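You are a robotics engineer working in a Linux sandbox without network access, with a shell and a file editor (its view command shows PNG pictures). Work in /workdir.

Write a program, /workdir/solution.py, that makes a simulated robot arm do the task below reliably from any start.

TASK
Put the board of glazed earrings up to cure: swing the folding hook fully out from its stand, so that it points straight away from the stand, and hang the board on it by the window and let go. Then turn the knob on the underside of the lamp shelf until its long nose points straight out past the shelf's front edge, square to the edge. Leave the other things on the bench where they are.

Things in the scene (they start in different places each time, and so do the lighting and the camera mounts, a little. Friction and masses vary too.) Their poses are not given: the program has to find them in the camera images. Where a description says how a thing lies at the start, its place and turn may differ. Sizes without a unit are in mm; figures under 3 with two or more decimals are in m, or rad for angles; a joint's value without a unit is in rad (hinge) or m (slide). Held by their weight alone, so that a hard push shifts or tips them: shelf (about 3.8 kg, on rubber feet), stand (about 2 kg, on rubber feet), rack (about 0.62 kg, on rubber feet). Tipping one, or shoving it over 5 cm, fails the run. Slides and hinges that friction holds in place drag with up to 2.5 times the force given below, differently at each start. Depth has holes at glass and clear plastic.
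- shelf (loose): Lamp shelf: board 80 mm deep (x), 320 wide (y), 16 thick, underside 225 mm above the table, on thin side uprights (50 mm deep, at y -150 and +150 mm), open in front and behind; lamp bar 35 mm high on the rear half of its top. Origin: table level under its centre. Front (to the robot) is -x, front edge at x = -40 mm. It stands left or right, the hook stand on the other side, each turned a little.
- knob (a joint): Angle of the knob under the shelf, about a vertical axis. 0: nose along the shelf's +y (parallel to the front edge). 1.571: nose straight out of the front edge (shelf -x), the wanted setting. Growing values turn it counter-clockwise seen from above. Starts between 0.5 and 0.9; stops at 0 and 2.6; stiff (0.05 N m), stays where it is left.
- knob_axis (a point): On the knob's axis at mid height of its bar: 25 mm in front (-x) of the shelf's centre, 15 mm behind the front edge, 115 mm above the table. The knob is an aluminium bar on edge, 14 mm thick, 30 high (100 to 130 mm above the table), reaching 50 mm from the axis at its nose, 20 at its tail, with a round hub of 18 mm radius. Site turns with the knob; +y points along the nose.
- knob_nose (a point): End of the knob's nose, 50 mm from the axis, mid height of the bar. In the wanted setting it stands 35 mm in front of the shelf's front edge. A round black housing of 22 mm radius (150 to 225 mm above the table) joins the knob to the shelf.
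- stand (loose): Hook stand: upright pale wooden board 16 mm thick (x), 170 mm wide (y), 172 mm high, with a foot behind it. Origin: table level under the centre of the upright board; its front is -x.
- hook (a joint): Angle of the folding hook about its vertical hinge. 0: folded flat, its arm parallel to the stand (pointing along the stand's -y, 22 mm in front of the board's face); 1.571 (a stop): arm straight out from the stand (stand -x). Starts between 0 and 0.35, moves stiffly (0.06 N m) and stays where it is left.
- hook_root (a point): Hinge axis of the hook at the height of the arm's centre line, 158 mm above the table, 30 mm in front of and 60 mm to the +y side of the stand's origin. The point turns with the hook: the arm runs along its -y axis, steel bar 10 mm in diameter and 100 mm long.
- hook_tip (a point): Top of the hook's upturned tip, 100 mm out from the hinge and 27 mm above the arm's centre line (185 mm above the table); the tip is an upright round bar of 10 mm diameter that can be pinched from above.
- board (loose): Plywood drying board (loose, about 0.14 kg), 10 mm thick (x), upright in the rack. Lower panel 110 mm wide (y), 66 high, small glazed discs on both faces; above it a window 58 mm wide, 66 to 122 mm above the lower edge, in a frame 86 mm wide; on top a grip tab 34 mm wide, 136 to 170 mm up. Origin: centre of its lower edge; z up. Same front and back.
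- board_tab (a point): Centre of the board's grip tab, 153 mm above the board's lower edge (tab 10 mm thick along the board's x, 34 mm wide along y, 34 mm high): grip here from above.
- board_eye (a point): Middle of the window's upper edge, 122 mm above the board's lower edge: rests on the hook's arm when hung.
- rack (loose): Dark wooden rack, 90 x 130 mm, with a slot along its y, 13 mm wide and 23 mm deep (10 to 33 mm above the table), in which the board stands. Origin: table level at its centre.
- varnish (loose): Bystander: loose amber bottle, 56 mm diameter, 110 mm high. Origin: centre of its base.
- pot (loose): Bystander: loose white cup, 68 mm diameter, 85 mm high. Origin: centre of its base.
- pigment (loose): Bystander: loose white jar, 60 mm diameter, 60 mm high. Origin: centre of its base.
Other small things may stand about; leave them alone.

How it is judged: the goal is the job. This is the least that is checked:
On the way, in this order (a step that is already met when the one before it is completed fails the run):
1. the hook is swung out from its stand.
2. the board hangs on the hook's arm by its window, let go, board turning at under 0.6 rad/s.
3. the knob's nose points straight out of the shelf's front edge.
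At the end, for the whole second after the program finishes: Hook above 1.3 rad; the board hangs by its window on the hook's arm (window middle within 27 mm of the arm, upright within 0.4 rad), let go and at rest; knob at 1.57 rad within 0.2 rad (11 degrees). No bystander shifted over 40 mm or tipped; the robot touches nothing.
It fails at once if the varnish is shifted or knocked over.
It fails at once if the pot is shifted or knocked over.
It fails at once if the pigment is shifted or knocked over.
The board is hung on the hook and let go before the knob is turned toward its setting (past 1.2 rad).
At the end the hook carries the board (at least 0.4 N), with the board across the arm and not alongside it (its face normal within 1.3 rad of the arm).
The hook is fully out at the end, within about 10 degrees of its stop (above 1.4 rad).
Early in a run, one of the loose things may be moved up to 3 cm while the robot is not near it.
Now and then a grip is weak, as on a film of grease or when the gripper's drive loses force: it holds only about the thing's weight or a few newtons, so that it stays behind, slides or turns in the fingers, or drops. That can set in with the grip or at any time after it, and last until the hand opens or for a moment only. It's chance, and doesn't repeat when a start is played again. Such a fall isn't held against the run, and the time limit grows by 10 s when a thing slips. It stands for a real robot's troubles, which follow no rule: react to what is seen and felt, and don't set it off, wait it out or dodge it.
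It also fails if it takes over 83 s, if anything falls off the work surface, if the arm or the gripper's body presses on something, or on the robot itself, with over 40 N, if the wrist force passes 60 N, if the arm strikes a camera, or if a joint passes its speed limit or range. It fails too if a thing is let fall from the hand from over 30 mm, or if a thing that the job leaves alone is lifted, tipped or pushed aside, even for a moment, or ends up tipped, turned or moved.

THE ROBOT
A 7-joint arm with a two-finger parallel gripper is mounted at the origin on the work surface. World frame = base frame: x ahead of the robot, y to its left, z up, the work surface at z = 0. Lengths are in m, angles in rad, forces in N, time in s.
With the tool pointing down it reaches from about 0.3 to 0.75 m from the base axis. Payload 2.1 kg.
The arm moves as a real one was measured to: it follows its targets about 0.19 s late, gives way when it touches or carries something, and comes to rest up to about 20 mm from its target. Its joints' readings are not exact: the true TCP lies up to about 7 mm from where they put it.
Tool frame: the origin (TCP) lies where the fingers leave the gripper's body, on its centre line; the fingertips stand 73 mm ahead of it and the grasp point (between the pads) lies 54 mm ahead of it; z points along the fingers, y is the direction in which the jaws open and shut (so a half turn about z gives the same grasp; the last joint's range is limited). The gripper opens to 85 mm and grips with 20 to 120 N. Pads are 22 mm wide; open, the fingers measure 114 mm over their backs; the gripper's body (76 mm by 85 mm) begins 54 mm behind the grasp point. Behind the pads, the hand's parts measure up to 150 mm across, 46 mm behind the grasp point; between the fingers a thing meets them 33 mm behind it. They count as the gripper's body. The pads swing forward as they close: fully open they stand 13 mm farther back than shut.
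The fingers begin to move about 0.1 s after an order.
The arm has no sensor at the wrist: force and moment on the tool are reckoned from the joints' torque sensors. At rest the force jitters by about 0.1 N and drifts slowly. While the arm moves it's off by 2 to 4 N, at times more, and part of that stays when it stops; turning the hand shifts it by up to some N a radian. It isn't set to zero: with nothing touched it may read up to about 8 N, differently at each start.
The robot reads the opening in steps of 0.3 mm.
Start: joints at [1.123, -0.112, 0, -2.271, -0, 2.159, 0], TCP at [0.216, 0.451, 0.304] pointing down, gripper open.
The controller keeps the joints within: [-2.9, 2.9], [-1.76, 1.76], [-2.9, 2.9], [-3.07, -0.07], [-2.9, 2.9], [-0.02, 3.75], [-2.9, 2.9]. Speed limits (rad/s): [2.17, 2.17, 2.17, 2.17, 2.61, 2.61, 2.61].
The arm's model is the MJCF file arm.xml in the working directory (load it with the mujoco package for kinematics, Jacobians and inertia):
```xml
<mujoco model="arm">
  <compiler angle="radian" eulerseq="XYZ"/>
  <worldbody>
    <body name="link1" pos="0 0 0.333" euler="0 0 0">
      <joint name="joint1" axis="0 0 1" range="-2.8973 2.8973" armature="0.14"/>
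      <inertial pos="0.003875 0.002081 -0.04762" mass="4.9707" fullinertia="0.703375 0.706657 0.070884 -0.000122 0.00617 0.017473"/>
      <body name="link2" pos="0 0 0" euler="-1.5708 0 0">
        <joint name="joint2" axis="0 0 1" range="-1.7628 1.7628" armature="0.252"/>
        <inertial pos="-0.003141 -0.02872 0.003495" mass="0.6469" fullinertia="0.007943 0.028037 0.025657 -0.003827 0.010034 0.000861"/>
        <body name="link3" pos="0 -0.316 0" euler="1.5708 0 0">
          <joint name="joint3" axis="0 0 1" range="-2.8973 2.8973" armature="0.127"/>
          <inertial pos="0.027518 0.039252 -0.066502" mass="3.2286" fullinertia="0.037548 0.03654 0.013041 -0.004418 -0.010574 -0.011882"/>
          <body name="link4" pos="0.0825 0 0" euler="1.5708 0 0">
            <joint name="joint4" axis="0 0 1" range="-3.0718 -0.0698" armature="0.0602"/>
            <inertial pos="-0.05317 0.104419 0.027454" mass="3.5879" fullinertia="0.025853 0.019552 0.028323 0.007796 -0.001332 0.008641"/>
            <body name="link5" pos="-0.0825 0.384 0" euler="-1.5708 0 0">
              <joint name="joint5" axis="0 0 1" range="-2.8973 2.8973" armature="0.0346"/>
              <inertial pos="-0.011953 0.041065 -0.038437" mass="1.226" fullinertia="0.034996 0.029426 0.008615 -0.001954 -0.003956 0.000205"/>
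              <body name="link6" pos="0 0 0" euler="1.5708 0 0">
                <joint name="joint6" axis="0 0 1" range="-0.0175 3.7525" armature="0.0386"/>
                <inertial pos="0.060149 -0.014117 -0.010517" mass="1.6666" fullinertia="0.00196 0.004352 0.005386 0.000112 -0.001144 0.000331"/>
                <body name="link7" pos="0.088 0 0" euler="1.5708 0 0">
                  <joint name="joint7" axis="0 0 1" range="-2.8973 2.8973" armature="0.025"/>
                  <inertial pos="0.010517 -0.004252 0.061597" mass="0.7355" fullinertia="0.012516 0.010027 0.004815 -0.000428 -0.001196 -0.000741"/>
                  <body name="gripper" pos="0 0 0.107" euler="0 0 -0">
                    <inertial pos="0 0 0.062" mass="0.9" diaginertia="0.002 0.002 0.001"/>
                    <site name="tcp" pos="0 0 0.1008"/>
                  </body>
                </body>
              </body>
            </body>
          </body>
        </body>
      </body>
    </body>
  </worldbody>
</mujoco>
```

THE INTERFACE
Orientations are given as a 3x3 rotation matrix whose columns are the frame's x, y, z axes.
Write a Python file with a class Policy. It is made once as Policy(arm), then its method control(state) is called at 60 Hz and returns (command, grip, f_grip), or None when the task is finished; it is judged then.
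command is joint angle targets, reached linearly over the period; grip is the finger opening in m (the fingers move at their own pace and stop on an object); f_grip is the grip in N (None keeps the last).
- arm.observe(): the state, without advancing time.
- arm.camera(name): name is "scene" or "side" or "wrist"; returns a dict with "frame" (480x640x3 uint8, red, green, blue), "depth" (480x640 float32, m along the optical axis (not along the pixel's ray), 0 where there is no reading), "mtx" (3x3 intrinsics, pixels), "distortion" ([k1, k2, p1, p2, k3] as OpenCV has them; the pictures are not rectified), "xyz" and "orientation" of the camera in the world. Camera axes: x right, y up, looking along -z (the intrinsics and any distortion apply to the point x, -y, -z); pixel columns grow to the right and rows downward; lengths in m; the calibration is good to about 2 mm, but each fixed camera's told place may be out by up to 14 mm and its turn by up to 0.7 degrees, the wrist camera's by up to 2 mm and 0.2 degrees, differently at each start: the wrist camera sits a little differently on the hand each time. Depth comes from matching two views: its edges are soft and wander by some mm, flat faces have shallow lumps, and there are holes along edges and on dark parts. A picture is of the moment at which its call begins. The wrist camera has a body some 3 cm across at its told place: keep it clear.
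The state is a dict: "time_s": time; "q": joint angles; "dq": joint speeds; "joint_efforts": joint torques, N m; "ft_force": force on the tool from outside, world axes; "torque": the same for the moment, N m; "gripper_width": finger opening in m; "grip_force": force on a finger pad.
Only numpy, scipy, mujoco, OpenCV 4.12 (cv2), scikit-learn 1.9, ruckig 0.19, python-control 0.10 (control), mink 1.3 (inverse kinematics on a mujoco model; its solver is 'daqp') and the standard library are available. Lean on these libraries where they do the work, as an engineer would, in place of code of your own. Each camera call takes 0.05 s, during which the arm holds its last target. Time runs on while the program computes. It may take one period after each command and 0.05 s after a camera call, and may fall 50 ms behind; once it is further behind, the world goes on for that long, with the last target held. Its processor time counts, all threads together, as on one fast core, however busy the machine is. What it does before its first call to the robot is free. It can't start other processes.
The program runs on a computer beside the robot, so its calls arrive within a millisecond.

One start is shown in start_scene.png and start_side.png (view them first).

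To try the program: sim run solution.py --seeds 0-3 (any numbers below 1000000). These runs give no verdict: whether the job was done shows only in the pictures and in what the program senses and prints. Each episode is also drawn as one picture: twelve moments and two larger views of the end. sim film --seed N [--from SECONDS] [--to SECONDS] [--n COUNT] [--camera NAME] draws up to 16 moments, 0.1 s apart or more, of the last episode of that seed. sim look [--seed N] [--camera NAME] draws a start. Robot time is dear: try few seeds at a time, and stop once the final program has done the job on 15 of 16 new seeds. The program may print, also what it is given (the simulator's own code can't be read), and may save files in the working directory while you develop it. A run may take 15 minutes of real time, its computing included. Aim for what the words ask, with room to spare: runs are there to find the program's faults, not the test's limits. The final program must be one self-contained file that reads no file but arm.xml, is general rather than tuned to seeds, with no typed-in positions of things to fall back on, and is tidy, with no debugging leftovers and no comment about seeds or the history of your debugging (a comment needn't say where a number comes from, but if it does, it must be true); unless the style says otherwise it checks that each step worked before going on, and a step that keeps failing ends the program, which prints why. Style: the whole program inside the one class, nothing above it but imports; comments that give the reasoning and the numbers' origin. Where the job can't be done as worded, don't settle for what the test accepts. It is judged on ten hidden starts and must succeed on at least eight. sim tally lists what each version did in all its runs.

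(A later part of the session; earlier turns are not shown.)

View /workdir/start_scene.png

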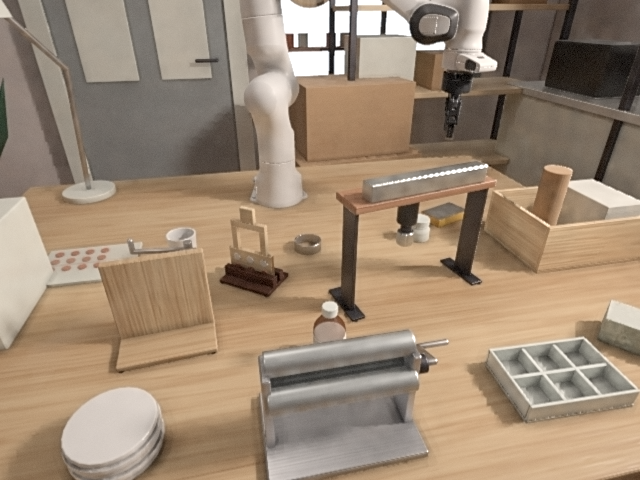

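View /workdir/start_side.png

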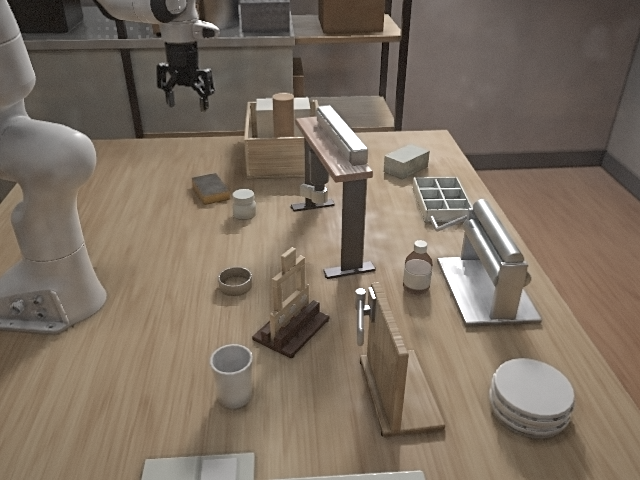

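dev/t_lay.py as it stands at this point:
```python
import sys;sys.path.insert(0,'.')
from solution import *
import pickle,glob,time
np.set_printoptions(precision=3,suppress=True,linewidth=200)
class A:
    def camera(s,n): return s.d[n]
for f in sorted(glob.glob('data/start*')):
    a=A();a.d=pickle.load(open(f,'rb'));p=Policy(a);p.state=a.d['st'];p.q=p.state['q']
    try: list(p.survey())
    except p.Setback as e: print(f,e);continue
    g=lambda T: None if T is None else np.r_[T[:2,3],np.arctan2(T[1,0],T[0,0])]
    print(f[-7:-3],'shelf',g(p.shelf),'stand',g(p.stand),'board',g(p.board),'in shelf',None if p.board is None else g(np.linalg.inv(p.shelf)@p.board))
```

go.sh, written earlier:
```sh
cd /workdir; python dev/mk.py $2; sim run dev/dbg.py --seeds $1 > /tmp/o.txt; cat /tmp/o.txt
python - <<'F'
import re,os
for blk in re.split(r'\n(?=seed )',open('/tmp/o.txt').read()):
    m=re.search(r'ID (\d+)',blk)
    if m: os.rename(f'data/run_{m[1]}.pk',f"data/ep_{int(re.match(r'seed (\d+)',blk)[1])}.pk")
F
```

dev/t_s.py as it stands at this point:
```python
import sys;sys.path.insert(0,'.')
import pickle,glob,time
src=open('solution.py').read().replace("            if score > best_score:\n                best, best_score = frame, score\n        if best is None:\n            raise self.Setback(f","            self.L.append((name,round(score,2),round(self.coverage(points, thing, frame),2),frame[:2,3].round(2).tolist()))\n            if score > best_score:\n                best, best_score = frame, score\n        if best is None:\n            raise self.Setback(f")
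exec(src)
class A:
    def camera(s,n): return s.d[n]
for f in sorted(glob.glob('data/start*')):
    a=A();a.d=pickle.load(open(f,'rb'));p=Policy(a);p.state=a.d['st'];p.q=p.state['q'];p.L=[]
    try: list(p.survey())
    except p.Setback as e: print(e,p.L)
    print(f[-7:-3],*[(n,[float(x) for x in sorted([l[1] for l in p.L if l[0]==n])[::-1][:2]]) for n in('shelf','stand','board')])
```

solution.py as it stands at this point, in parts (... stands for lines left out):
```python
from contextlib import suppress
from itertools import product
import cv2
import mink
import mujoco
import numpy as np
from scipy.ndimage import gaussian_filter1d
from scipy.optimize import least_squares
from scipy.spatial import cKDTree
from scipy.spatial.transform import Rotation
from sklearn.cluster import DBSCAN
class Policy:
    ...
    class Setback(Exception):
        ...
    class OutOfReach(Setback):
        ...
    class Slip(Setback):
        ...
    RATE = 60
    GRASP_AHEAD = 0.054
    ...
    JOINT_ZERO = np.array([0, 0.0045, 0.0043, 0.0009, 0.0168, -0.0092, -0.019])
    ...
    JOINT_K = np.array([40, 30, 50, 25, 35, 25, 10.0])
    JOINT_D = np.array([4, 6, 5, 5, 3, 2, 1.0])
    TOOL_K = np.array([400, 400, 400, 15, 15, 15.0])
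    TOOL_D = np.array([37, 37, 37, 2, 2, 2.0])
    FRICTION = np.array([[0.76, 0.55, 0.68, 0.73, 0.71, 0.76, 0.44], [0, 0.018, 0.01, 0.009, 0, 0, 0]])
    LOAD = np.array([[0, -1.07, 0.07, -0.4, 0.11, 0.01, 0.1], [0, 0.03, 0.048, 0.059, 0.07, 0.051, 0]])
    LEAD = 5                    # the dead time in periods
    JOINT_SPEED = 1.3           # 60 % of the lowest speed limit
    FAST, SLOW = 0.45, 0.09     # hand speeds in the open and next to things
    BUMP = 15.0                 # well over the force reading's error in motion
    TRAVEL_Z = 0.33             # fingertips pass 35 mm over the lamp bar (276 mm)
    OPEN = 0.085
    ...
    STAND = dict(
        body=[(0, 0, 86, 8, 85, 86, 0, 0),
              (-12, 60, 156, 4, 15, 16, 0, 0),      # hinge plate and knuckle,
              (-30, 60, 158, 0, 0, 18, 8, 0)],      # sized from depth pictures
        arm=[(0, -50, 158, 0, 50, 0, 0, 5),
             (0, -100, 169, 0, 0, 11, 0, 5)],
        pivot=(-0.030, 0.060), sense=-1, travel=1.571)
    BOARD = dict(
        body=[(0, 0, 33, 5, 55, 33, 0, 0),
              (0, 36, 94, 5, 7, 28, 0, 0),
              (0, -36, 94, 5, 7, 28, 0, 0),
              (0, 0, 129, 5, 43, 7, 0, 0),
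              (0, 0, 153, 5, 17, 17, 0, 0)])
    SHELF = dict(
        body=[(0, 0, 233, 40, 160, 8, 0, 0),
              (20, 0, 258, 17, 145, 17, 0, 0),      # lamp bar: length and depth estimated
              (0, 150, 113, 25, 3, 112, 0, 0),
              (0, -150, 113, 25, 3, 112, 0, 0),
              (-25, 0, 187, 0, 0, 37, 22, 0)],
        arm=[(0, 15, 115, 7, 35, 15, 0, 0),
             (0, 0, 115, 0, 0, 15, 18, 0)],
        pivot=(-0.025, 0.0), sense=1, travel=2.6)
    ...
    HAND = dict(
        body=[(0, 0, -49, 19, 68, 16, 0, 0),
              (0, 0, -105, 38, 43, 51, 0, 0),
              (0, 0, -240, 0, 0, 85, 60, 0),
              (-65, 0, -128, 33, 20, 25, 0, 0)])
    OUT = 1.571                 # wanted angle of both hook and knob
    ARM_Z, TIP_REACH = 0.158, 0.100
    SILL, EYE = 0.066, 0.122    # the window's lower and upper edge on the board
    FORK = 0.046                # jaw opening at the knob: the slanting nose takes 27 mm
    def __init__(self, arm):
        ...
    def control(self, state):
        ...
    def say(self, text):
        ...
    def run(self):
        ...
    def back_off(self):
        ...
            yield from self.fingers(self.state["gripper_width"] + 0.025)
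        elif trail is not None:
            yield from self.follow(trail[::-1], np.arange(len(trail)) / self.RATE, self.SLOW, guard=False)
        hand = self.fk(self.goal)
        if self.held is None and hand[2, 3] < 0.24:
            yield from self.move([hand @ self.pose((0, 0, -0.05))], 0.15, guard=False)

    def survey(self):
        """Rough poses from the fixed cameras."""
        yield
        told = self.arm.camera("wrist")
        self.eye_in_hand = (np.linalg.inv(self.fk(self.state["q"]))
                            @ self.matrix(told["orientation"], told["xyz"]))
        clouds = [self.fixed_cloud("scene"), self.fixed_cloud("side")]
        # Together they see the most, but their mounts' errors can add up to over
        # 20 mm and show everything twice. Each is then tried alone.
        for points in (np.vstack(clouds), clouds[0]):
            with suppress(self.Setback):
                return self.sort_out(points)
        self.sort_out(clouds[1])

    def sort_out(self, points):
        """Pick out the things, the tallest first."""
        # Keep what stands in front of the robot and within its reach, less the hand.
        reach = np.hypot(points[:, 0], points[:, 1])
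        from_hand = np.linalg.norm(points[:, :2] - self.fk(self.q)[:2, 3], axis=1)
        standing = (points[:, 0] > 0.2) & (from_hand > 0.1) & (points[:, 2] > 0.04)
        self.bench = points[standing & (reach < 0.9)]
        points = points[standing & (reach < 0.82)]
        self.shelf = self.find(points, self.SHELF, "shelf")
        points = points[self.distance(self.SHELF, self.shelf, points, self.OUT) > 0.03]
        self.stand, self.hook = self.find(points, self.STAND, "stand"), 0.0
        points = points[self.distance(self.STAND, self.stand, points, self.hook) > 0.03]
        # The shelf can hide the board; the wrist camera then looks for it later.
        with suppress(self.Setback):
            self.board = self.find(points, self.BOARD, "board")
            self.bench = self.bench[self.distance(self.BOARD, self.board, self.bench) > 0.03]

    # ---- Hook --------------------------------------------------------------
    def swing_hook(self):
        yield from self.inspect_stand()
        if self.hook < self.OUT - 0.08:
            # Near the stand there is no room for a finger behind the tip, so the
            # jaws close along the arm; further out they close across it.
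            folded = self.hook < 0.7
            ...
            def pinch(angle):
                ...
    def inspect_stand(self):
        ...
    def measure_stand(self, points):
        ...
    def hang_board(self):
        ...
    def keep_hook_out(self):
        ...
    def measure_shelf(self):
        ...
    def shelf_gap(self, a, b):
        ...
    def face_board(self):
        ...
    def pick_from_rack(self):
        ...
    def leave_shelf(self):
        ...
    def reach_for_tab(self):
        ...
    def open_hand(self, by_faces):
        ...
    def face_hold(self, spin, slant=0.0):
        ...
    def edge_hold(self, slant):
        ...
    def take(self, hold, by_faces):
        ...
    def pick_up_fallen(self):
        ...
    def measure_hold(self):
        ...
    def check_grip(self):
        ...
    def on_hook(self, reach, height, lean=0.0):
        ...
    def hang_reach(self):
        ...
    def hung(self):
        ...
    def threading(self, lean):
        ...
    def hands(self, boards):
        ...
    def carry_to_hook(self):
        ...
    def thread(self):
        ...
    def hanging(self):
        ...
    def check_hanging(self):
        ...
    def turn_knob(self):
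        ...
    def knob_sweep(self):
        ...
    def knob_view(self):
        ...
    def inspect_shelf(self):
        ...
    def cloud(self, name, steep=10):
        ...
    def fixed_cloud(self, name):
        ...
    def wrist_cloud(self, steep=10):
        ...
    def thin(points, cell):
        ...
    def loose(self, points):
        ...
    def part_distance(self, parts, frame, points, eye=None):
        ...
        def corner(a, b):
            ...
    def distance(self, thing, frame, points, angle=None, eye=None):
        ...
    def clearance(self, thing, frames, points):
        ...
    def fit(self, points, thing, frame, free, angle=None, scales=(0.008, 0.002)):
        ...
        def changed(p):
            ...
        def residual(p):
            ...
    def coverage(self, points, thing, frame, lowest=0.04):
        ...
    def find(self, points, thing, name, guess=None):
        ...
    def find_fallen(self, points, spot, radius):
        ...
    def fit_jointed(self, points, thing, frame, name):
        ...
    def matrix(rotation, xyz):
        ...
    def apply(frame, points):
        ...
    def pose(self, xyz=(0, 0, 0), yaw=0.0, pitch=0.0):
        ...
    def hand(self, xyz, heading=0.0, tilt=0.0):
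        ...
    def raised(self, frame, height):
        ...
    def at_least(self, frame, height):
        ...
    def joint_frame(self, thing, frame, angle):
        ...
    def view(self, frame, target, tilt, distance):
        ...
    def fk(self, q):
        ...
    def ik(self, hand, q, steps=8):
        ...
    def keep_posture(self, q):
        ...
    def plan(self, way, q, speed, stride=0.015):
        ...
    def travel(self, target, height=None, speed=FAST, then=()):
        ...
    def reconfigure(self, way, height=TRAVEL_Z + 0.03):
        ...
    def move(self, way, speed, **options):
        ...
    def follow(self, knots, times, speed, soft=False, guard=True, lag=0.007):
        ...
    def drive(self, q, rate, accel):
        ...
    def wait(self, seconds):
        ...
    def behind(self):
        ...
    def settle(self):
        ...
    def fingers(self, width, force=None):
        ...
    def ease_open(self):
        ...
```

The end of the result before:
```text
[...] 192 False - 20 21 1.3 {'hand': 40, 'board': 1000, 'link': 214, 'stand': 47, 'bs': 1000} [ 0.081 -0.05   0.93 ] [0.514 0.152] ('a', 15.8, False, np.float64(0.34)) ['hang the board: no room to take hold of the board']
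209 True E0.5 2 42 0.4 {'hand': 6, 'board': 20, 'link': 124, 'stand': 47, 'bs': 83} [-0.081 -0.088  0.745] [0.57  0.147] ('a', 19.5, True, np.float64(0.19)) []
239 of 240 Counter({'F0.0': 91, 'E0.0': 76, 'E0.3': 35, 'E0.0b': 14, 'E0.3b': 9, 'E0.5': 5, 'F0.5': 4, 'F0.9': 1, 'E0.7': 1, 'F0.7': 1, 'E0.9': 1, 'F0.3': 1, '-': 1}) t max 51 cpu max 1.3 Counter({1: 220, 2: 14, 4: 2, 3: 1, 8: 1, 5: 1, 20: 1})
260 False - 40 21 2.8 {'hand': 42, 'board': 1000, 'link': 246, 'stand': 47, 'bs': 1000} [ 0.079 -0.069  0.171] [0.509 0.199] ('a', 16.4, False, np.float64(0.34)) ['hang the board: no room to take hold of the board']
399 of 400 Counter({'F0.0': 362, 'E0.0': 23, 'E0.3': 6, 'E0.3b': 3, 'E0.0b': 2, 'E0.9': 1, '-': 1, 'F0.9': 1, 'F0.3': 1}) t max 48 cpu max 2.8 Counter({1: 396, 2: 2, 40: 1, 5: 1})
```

```bash
cd /workdir && cat > dev/t_s2.py <<'E'
exec(open('dev/t_s.py').read().split('for f in sorted')[0])
for f in sorted(glob.glob('data/start*')):
    a=A();a.d=pickle.load(open(f,'rb'));p=Policy(a);p.state=a.d['st'];p.q=p.state['q'];p.L=[];list(p.survey());ref=(p.shelf,p.stand,p.board);o=[]
    for cam in('scene','side'):
        p.L=[];p.board=None
        try: p.sort_out(p.fixed_cloud(cam));o.append([None if x is None or y is None else round(1e3*np.linalg.norm((x-y)[:2,3])) for x,y in zip(ref,(p.shelf,p.stand,p.board))])
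        except p.Setback as e: o.append(str(e))
        o.append([float(max([l[1] for l in p.L if l[0]==n],default=0)) for n in('shelf','stand','board')])
    print(f[-7:-3],*o)
E
python dev/t_s2.py
```

```text
_000 cannot see the shelf [0.42, 0.0, 0.0] cannot see the stand [0.51, 0.34, 0.0]
_001 [0, 0, 10] [0.49, 0.98, 0.97] cannot see the stand [0.67, 0.33, 0.0]
_002 [32, 1, 5] [0.49, 0.97, 0.95] cannot see the stand [0.55, 0.39, 0.0]
_003 cannot see the shelf [0.38, 0.0, 0.0] cannot see the shelf [0.43, 0.0, 0.0]
_004 [4, 0, 2] [0.49, 0.98, 1.0] cannot see the stand [0.53, 0.49, 0.0]
_005 [33, 8, 2] [0.5, 0.97, 1.0] cannot see the stand [0.51, 0.58, 0.0]
_006 cannot see the shelf [0.37, 0.0, 0.0] cannot see the stand [0.59, 0.0, 0.0]
_007 cannot see the shelf [0.39, 0.0, 0.0] [8, 25, None] [0.47, 0.93, 0.6]
_008 [35, 9, None] [0.49, 0.96, 0.32] cannot see the stand [0.58, 0.46, 0.0]
_009 [6, 8, 1] [0.49, 0.96, 1.0] [10, 18, 9] [0.53, 0.87, 1.0]
_010 [0, 0, 10] [0.48, 0.97, 1.0] cannot see the stand [0.54, 0.27, 0.0]
_011 cannot see the shelf [0.41, 0.0, 0.0] cannot see the stand [0.54, 0.31, 0.0]
_012 cannot see the shelf [0.41, 0.0, 0.0] cannot see the stand [0.53, 0.41, 0.0]
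_013 [33, 5, 1] [0.51, 0.98, 1.0] cannot see the stand [0.52, 0.1, 0.0]
_014 [2, 16, 2] [0.48, 0.98, 0.99] [4, 9, 7] [0.56, 0.92, 0.78]
_015 cannot see the shelf [0.4, 0.0, 0.0] cannot see the stand [0.64, 0.0, 0.0]
_016 [39, 14, 8] [0.5, 0.96, 1.0] cannot see the stand [0.69, 0.3, 0.0]
_017 [8, 6, 10] [0.49, 0.97, 1.0] cannot see the stand [0.62, 0.25, 0.0]
_018 cannot see the shelf [0.42, 0.0, 0.0] cannot see the shelf [0.4, 0.0, 0.0]
_019 cannot see the shelf [0.4, 0.0, 0.0] cannot see the shelf [0.45, 0.0, 0.0]
_020 [3, 3, 4] [0.48, 0.98, 1.0] [4, 24, None] [0.55, 0.84, 0.32]
_021 cannot see the shelf [0.42, 0.0, 0.0] cannot see the stand [0.54, 0.37, 0.0]
_022 [7, 3, 6] [0.48, 0.97, 1.0] [7, 22, None] [0.5, 0.76, 0.65]
_023 cannot see the shelf [0.43, 0.0, 0.0] cannot see the stand [0.53, 0.24, 0.0]
2001 cannot see the shelf [0.39, 0.0, 0.0] [4, 20, None] [0.48, 0.77, 0.0]
2005 cannot see the shelf [0.43, 0.0, 0.0] cannot see the stand [0.59, 0.36, 0.0]
5008 cannot see the shelf [0.45, 0.0, 0.0] cannot see the stand [0.59, 0.0, 0.0]
5010 [2, 1, None] [0.48, 0.96, 0.43] cannot see the stand [0.61, 0.61, 0.0]
5019 cannot see the shelf [0.42, 0.0, 0.0] cannot see the stand [0.55, 0.39, 0.0]
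5025 cannot see the shelf [0.38, 0.0, 0.0] cannot see the shelf [0.41, 0.0, 0.0]
5028 cannot see the shelf [0.39, 0.0, 0.0] cannot see the stand [0.65, 0.24, 0.0]
5036 cannot see the shelf [0.42, 0.0, 0.0] cannot see the stand [0.71, 0.35, 0.0]
5037 [5, 4, 6] [0.47, 0.96, 1.0] cannot see the stand [0.49, 0.25, 0.0]
5042 cannot see the shelf [0.36, 0.0, 0.0] cannot see the stand [0.55, 0.31, 0.0]
5050 [30, 17, 1] [0.52, 0.98, 1.0] cannot see the stand [0.57, 0.24, 0.0]
5053 [1, 2, None] [0.47, 0.97, 0.57] cannot see the stand [0.57, 0.58, 0.0]
5074 cannot see the shelf [0.38, 0.0, 0.0] cannot see the stand [0.46, 0.46, 0.0]
5078 cannot see the shelf [0.37, 0.0, 0.0] [0, 0, None] [0.46, 0.83, 0.42]
5081 cannot see the shelf [0.38, 0.0, 0.0] cannot see the stand [0.58, 0.53, 0.0]
5091 [33, 10, 6] [0.49, 0.96, 1.0] cannot see the stand [0.46, 0.29, 0.0]
5101 cannot see the shelf [0.4, 0.0, 0.0] cannot see the stand [0.56, 0.02, 0.0]
5105 [34, 19, None] [0.5, 0.98, 0.3] [11, 27, None] [0.48, 0.83, 0.25]
5111 [31, 10, 0] [0.55, 0.97, 1.0] cannot see the stand [0.52, 0.27, 0.0]
5119 cannot see the shelf [0.43, 0.0, 0.0] [5, 12, None] [0.57, 0.77, 0.27]
```

```bash
cd /workdir && python - <<'E'
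exec(open('dev/ed.py').read())
B("    def survey(self):","    # ---- Hook",'''    def survey(self):
        """Rough poses from the fixed cameras: the tallest thing first."""
        yield
        told = self.arm.camera("wrist")
        self.eye_in_hand = (np.linalg.inv(self.fk(self.state["q"]))
                            @ self.matrix(told["orientation"], told["xyz"]))
        scene = self.fixed_cloud("scene")
        points = np.vstack([scene, self.fixed_cloud("side")])
        by_scene = np.arange(len(points)) < len(scene)
        # Keep what stands in front of the robot and within its reach, less the hand.
        reach = np.hypot(points[:, 0], points[:, 1])
        from_hand = np.linalg.norm(points[:, :2] - self.fk(self.q)[:2, 3], axis=1)
        standing = (points[:, 0] > 0.2) & (from_hand > 0.1) & (points[:, 2] > 0.04)
        self.bench = points[standing & (reach < 0.9)]
        left = standing & (reach < 0.82)

        def pick_out(thing, name):
            # The two mounts' errors can add up to over 20 mm and show a thin thing twice.
            # The scene camera, which faces stand and board, is then used alone.
            with suppress(self.Setback):
                return self.find(points[left], thing, name)
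            return self.find(points[left & by_scene], thing, name)

        self.shelf = pick_out(self.SHELF, "shelf")
        left &= self.distance(self.SHELF, self.shelf, points, self.OUT) > 0.03
        self.stand, self.hook = pick_out(self.STAND, "stand"), 0.0
        left &= self.distance(self.STAND, self.stand, points, self.hook) > 0.03
        # The shelf can hide the board; the wrist camera then looks for it later.
        with suppress(self.Setback):
            self.board = pick_out(self.BOARD, "board")
            self.bench = self.bench[self.distance(self.BOARD, self.board, self.bench) > 0.03]

''')
W()
E
python dev/t_lay.py | grep -E "5078|None|cannot"; bash dev/go.sh 2001,5078,5053,2005 | grep -v STAND
```

```text
_015 shelf [ 0.626 -0.117  0.191] stand [ 0.53   0.268 -0.065] board None in shelf None
5010 shelf [0.627 0.159 0.312] stand [ 0.603 -0.276  0.046] board None in shelf None
5036 shelf [ 0.623 -0.109  0.389] stand [ 0.665  0.207 -0.313] board None in shelf None
5078 shelf [ 0.48   0.176 -0.395] stand [ 0.664 -0.199  0.289] board [ 0.566  0.094 -0.139] in shelf [ 0.111 -0.043  0.256]
5105 shelf [ 0.7    0.145 -0.105] stand [ 0.573 -0.304  0.147] board None in shelf None
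seed 2001: ran (54.93 s, 1.83 s of it while the program computed)
  peaks (forces smoothed over 0.04 s; joint_speed as a share of its limit): {'wrist_N': 3.84, 'joint_speed': 0.59}
  printed:
     11.6 s  hook out at 1.57 rad
          17.3 BOARD xyzYZ [597.8 116.6  10. ] [-0.095 -0.005  0.   ] None moved [ 0.5  0.2 -0. ] cov 1.0
     22.6 s  hang the board: the grip is weak
          25.4 BOARD xyzYZ [596.5 118.3   9.9] [-0.091 -0.004 -0.   ] None moved [ 0.3 -0.2 -0.1] cov 1.0
     34.5 s  threading at a lean of 0.0 rad, 44 mm to spare
          42.1 BOARD xyzXYZ [ 475.1 -258.2   40.5] [ 0.107  0.003 -0.006] None moved [-0.3 -1.1 -0.9] cov 1.0
     42.1 s  board hangs, hook at 1.56 rad
          45.9 SHELF xyzZa [510.4 156.2   1. ] [-0.257  0.     0.   ] 0.793 moved [ 0.1 -0.1 -0. ] cov 0.38
          53.4 SHELF xyzZa [510.2 156.3   1. ] [-0.257  0.     0.   ] 1.501 moved [-0.1  0.1 -0. ] cov 0.39
     53.4 s  knob at 1.56 rad
     53.4 s  done
    ID 1799226470401148227
seed 5078: ran (49.28 s, 1.76 s of it while the program computed)
  peaks (forces smoothed over 0.04 s; joint_speed as a share of its limit): {'wrist_N': 3.87, 'joint_speed': 0.61}
  printed:
     12.2 s  hook out at 1.56 rad
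          18.1 BOARD xyzYZ [559.5  93.5   7.6] [-0.126  0.001 -0.   ] None moved [ 0.  -0.3 -2.4] cov 1.0
     29.0 s  threading at a lean of 0.0 rad, 51 mm to spare
          37.5 BOARD xyzXYZ [ 525.2 -154.3   40.8] [ 0.147  0.002 -0.031] None moved [ 0.7 -2.5  1.8] cov 1.0
     37.5 s  board hangs, hook at 1.57 rad
          40.5 SHELF xyzZa [483.  189.8  -1.6] [-0.395  0.     0.   ] 0.53 moved [-0.1  0.  -0. ] cov 0.36
          47.8 SHELF xyzZa [483.  189.8  -1.5] [-0.395  0.     0.   ] 1.513 moved [-0.1 -0.  -0. ] cov 0.35
     47.8 s  knob at 1.58 rad
     47.8 s  done
    ID 1799226470321123397
seed 5053: ran (43.59 s, 1.81 s of it while the program computed)
  peaks (forces smoothed over 0.04 s; joint_speed as a share of its limit): {'wrist_N': 4.15, 'joint_speed': 0.6}
  printed:
     12.1 s  hook out at 1.56 rad
          15.5 BOARD xyzYZ [557.2 105.   10.7] [0.534 0.003 0.   ] None moved [-0.2 -0.3  0.7] cov 1.0
     23.1 s  threading at a lean of 0.0 rad, 47 mm to spare
          30.8 BOARD xyzXYZ [ 494.2 -287.5   41.3] [ 0.071  0.002 -0.039] None moved [-0.2 -2.5 -1. ] cov 1.0
     30.8 s  board hangs, hook at 1.57 rad
          34.5 SHELF xyzZa [637.2 145.7   1.6] [0.119 0.    0.   ] 0.741 moved [0.  0.  1.1] cov 0.33
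          42.0 SHELF xyzZa [637.2 145.8   1.8] [0.117 0.    0.   ] 1.451 moved [0.  0.2 0.5] cov 0.33
     42.0 s  knob at 1.51 rad
     42.0 s  done
    ID 1799226470473857865
seed 2005: ran (42.81 s, 0.94 s of it while the program computed)
  peaks (forces smoothed over 0.04 s; joint_speed as a share of its limit): {'wrist_N': 5.67, 'joint_speed': 0.5}
  printed:
     10.5 s  hook out at 1.56 rad
          14.3 BOARD xyzYZ [468.4   0.6   9. ] [ 0.241  0.007 -0.   ] None moved [-0.7  0.1 -1. ] cov 1.0
     21.1 s  threading at a lean of 0.0 rad, 45 mm to spare
          29.9 BOARD xyzXYZ [507.5 285.   39.8] [0.067 0.005 0.   ] None moved [-1.2  3.2 -0.8] cov 1.0
     29.9 s  board hangs, hook at 1.56 rad
          33.6 SHELF xyzZa [ 602.5 -314.1   -1. ] [0.067 0.    0.   ] 0.884 moved [-0.1  0.   0.2] cov 0.36
          41.2 SHELF xyzZa [ 602.5 -314.    -1. ] [0.067 0.    0.   ] 1.486 moved [0.1 0.1 0.3] cov 0.35
     41.2 s  knob at 1.56 rad
     41.2 s  done
    ID 1799226470303826092
seed 2001 drawn, picture: /workdir/pics/film_108_2001.png
seed 2005 drawn, picture: /workdir/pics/film_108_2005.png
seed 5053 drawn, picture: /workdir/pics/film_108_5053.png
seed 5078 drawn, picture: /workdir/pics/film_108_5078.png
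4 run
```

View /workdir/pics/film_108_2001.png

```bash
cd /workdir && python dev/ov.py 2001 4,5,6,7,8,9 && python - <<'E'
import pickle,numpy as np
ev,log=pickle.load(open('data/ep_2001.pk','rb'))
for l in log:
    s=l[0]
    if (19.5<s['time_s']<22.7 or 27.5<s['time_s']<30.5) and round(s['time_s']*60)%12==0: print(round(s['time_s'],1),round(s['gripper_width'],4),round(s['grip_force'],1),s['ft_force'].round(1))
E
bash dev/go.sh 5025,5036,5105 | grep -v STAND
```

View /workdir/pics/ov.png

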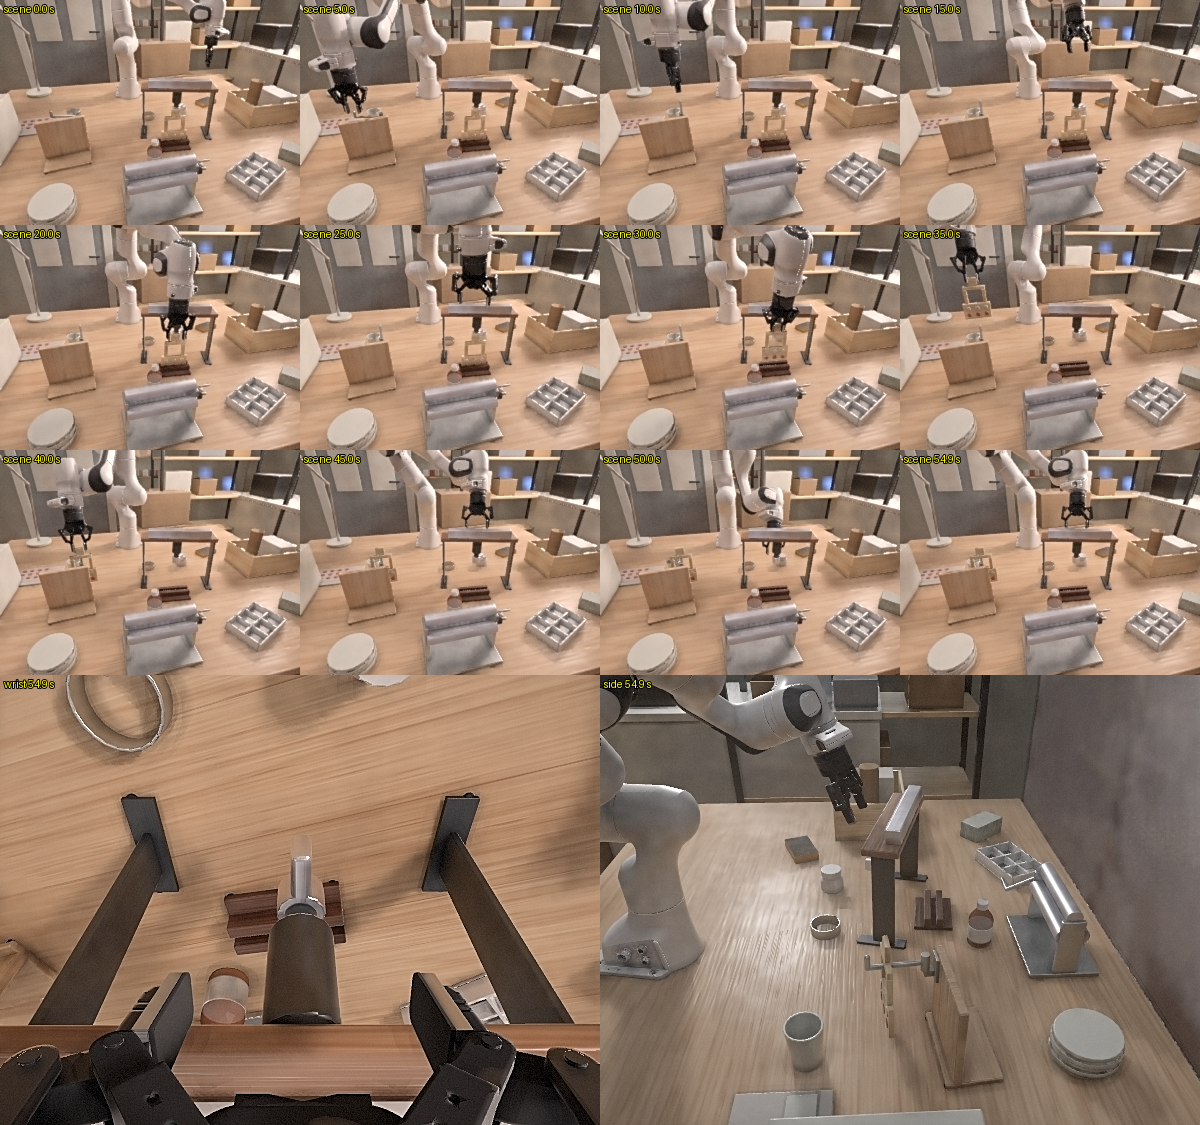

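```text
19.6 0.0539 0.0 [  0.9 -11.4   2.4]
19.8 0.0539 0.0 [-1.5 -8.8  3.1]
20.0 0.0539 0.0 [ -0.7 -11.1   3.7]
20.2 0.0482 0.0 [ -0.3 -10.8   2.5]
20.4 0.0325 79.4 [ -0.8 -10.4   4.2]
20.6 0.0325 79.3 [ -0.8 -11.2   2.1]
20.8 0.0325 79.4 [-2.7 -9.6  1.8]
21.0 0.0325 79.4 [ -2.1 -10.6   3. ]
21.2 0.0325 79.4 [ -1.3 -10.2   2.1]
21.8 0.0325 79.4 [ -2.  -11.2   0.7]
21.8 0.0325 79.4 [ -2.3 -10.9   0.7]
22.0 0.0325 79.4 [ -0.8 -10.6   1.7]
22.0 0.0325 79.4 [ -1.1 -10.8   2.3]
22.2 0.0325 79.3 [ -2.8 -10.8   1.9]
22.2 0.0325 79.3 [ -1.3 -10.3   1.5]
22.4 0.0325 79.3 [  0.5 -10.8   0.7]
22.4 0.0325 79.3 [  0.5 -10.5   0.9]
22.6 0.0325 79.3 [ 0.5 -9.5  2.7]
22.6 0.0325 79.4 [ 0.3 -9.4  2.6]
27.6 0.0539 0.0 [ -0.3 -11.    3.6]
27.8 0.0539 0.0 [ -1.9 -10.4   3.7]
28.0 0.0539 0.0 [-1.7 -9.6  4.3]
28.2 0.0539 0.0 [-1.3 -9.3  4.5]
28.4 0.0318 79.3 [ -2.8 -10.    4.2]
28.6 0.0318 79.3 [ -1.7 -10.    3.2]
28.8 0.0318 79.3 [-1.  -9.5  0.2]
29.0 0.0318 79.3 [ -0.9 -10.5   1.9]
29.2 0.0318 79.3 [ -1.  -10.7   3.1]
29.4 0.0318 79.3 [ -0.9 -10.5   2.6]
29.8 0.0318 79.3 [ -2.6 -10.1   1.8]
30.0 0.0318 79.4 [ -1.8 -11.2  -0.3]
30.2 0.0318 79.3 [ -1.5 -11.4   3.9]
30.4 0.0318 79.3 [  1.5 -10.5  -1. ]
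seed 5025: ran (59.46 s, 1.34 s of it while the program computed)
  peaks (forces smoothed over 0.04 s; joint_speed as a share of its limit): {'wrist_N': 11.36, 'joint_speed': 0.61}
  printed:
     11.8 s  hook out at 1.57 rad
          17.0 BOARD xyzYZ [590.6 136.2  14.2] [ 0.723 -0.007 -0.   ] None moved [0.6 0.6 4.2] cov 1.0
     25.8 s  hang the board: the grip is weak
          28.8 BOARD xyzYZ [585.5 142.5  12.2] [ 0.713 -0.005 -0.   ] None moved [0.4 0.5 2.2] cov 1.0
     38.3 s  threading at a lean of 0.0 rad, 30 mm to spare
          46.9 BOARD xyzXYZ [ 540.4 -174.8   41.7] [-0.048  0.    -0.04 ] None moved [ 1.4 -2.2 -0.8] cov 1.0
     46.9 s  board hangs, hook at 1.56 rad
          50.2 SHELF xyzZa [522.3 199.7   0.7] [-0.22  0.    0.  ] 0.808 moved [0.1 0.  0.1] cov 0.39
          57.9 SHELF xyzZa [522.3 199.7   0.7] [-0.221  0.     0.   ] 1.457 moved [-0.2  0.   0. ] cov 0.4
     57.9 s  knob at 1.52 rad
     57.9 s  done
    ID 1799226549216470140
seed 5036: ran (54.2 s, 1.8 s of it while the program computed)
  peaks (forces smoothed over 0.04 s; joint_speed as a share of its limit): {'wrist_N': 7.32, 'joint_speed': 0.5}
  printed:
     10.9 s  hook out at 1.56 rad
          16.1 BOARD xyzYZ [ 518.9 -136.9    8.2] [ 0.062  0.003 -0.   ] None moved [-0.4  0.3 -1.8] cov 1.0
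     21.1 s  hang the board: the grip is weak
          23.7 BOARD xyzYZ [ 517.8 -137.3    8.2] [ 0.058  0.005 -0.   ] None moved [-0.6 -1.1 -1.8] cov 1.0
     28.8 s  hang the board: the grip is weak
          31.3 BOARD xyzYZ [ 517.6 -137.8    8. ] [ 0.06   0.008 -0.   ] None moved [-0.8 -0.6 -2. ] cov 1.0
     36.3 s  hang the board: the grip is weak
          38.9 BOARD xyzYZ [ 517.7 -138.1    8.2] [0.056 0.006 0.   ] None moved [-0.7 -0.5 -1.8] cov 1.0
     43.9 s  hang the board: the grip is weak
          46.5 BOARD xyzYZ [ 517.6 -138.3    8.2] [ 0.061  0.    -0.   ] None moved [-0.1  0.1 -1.8] cov 1.0
     51.5 s  hang the board: the grip is weak
     52.8 s  giving up: could not hang the board
    ID 1799226549437392690
seed 5105: ran (67.04 s, 1.99 s of it while the program computed)
  peaks (forces smoothed over 0.04 s; joint_speed as a share of its limit): {'wrist_N': 4.08, 'joint_speed': 0.6}
  printed:
     12.0 s  hook out at 1.56 rad
          15.2 BOARD xyzYZ [566.2  67.4   8. ] [-0.286  0.005 -0.   ] None moved [-0.6  0.1 -2. ] cov 1.0
     20.3 s  hang the board: the grip is weak
          22.9 BOARD xyzYZ [565.7  65.9   8.1] [-0.291  0.003  0.   ] None moved [-0.4 -0.8 -1.9] cov 1.0
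     27.8 s  hang the board: the grip is weak
          30.4 BOARD xyzYZ [564.4  64.5   8. ] [-0.29   0.007  0.   ] None moved [-0.7  0.2 -2. ] cov 1.0
     35.5 s  hang the board: the grip is weak
          38.0 BOARD xyzYZ [564.3  63.7   8. ] [-0.287  0.002  0.   ] None moved [-0.3  1.8 -2. ] cov 1.0
     45.0 s  threading at a lean of 0.0 rad, 23 mm to spare
          53.9 BOARD xyzXYZ [ 473.5 -262.3   39.2] [0.176 0.004 0.007] None moved [ 0.2  3.4 -0.4] cov 1.0
     53.9 s  board hangs, hook at 1.57 rad
          57.9 SHELF xyzZa [701.  152.2   1.3] [-0.098  0.     0.   ] 0.695 moved [-0.1  0.1  0.6] cov 0.3
          65.4 SHELF xyzZa [701.1 152.2   1.4] [-0.095  0.     0.   ] 1.603 moved [0.1 0.  0.4] cov 0.34
     65.4 s  knob at 1.54 rad
     65.4 s  done
    ID 1799226549300744056
seed 5025 drawn, picture: /workdir/pics/film_111_5025.png
seed 5036 drawn, picture: /workdir/pics/film_111_5036.png
seed 5105 drawn, picture: /workdir/pics/film_111_5105.png
3 run
```

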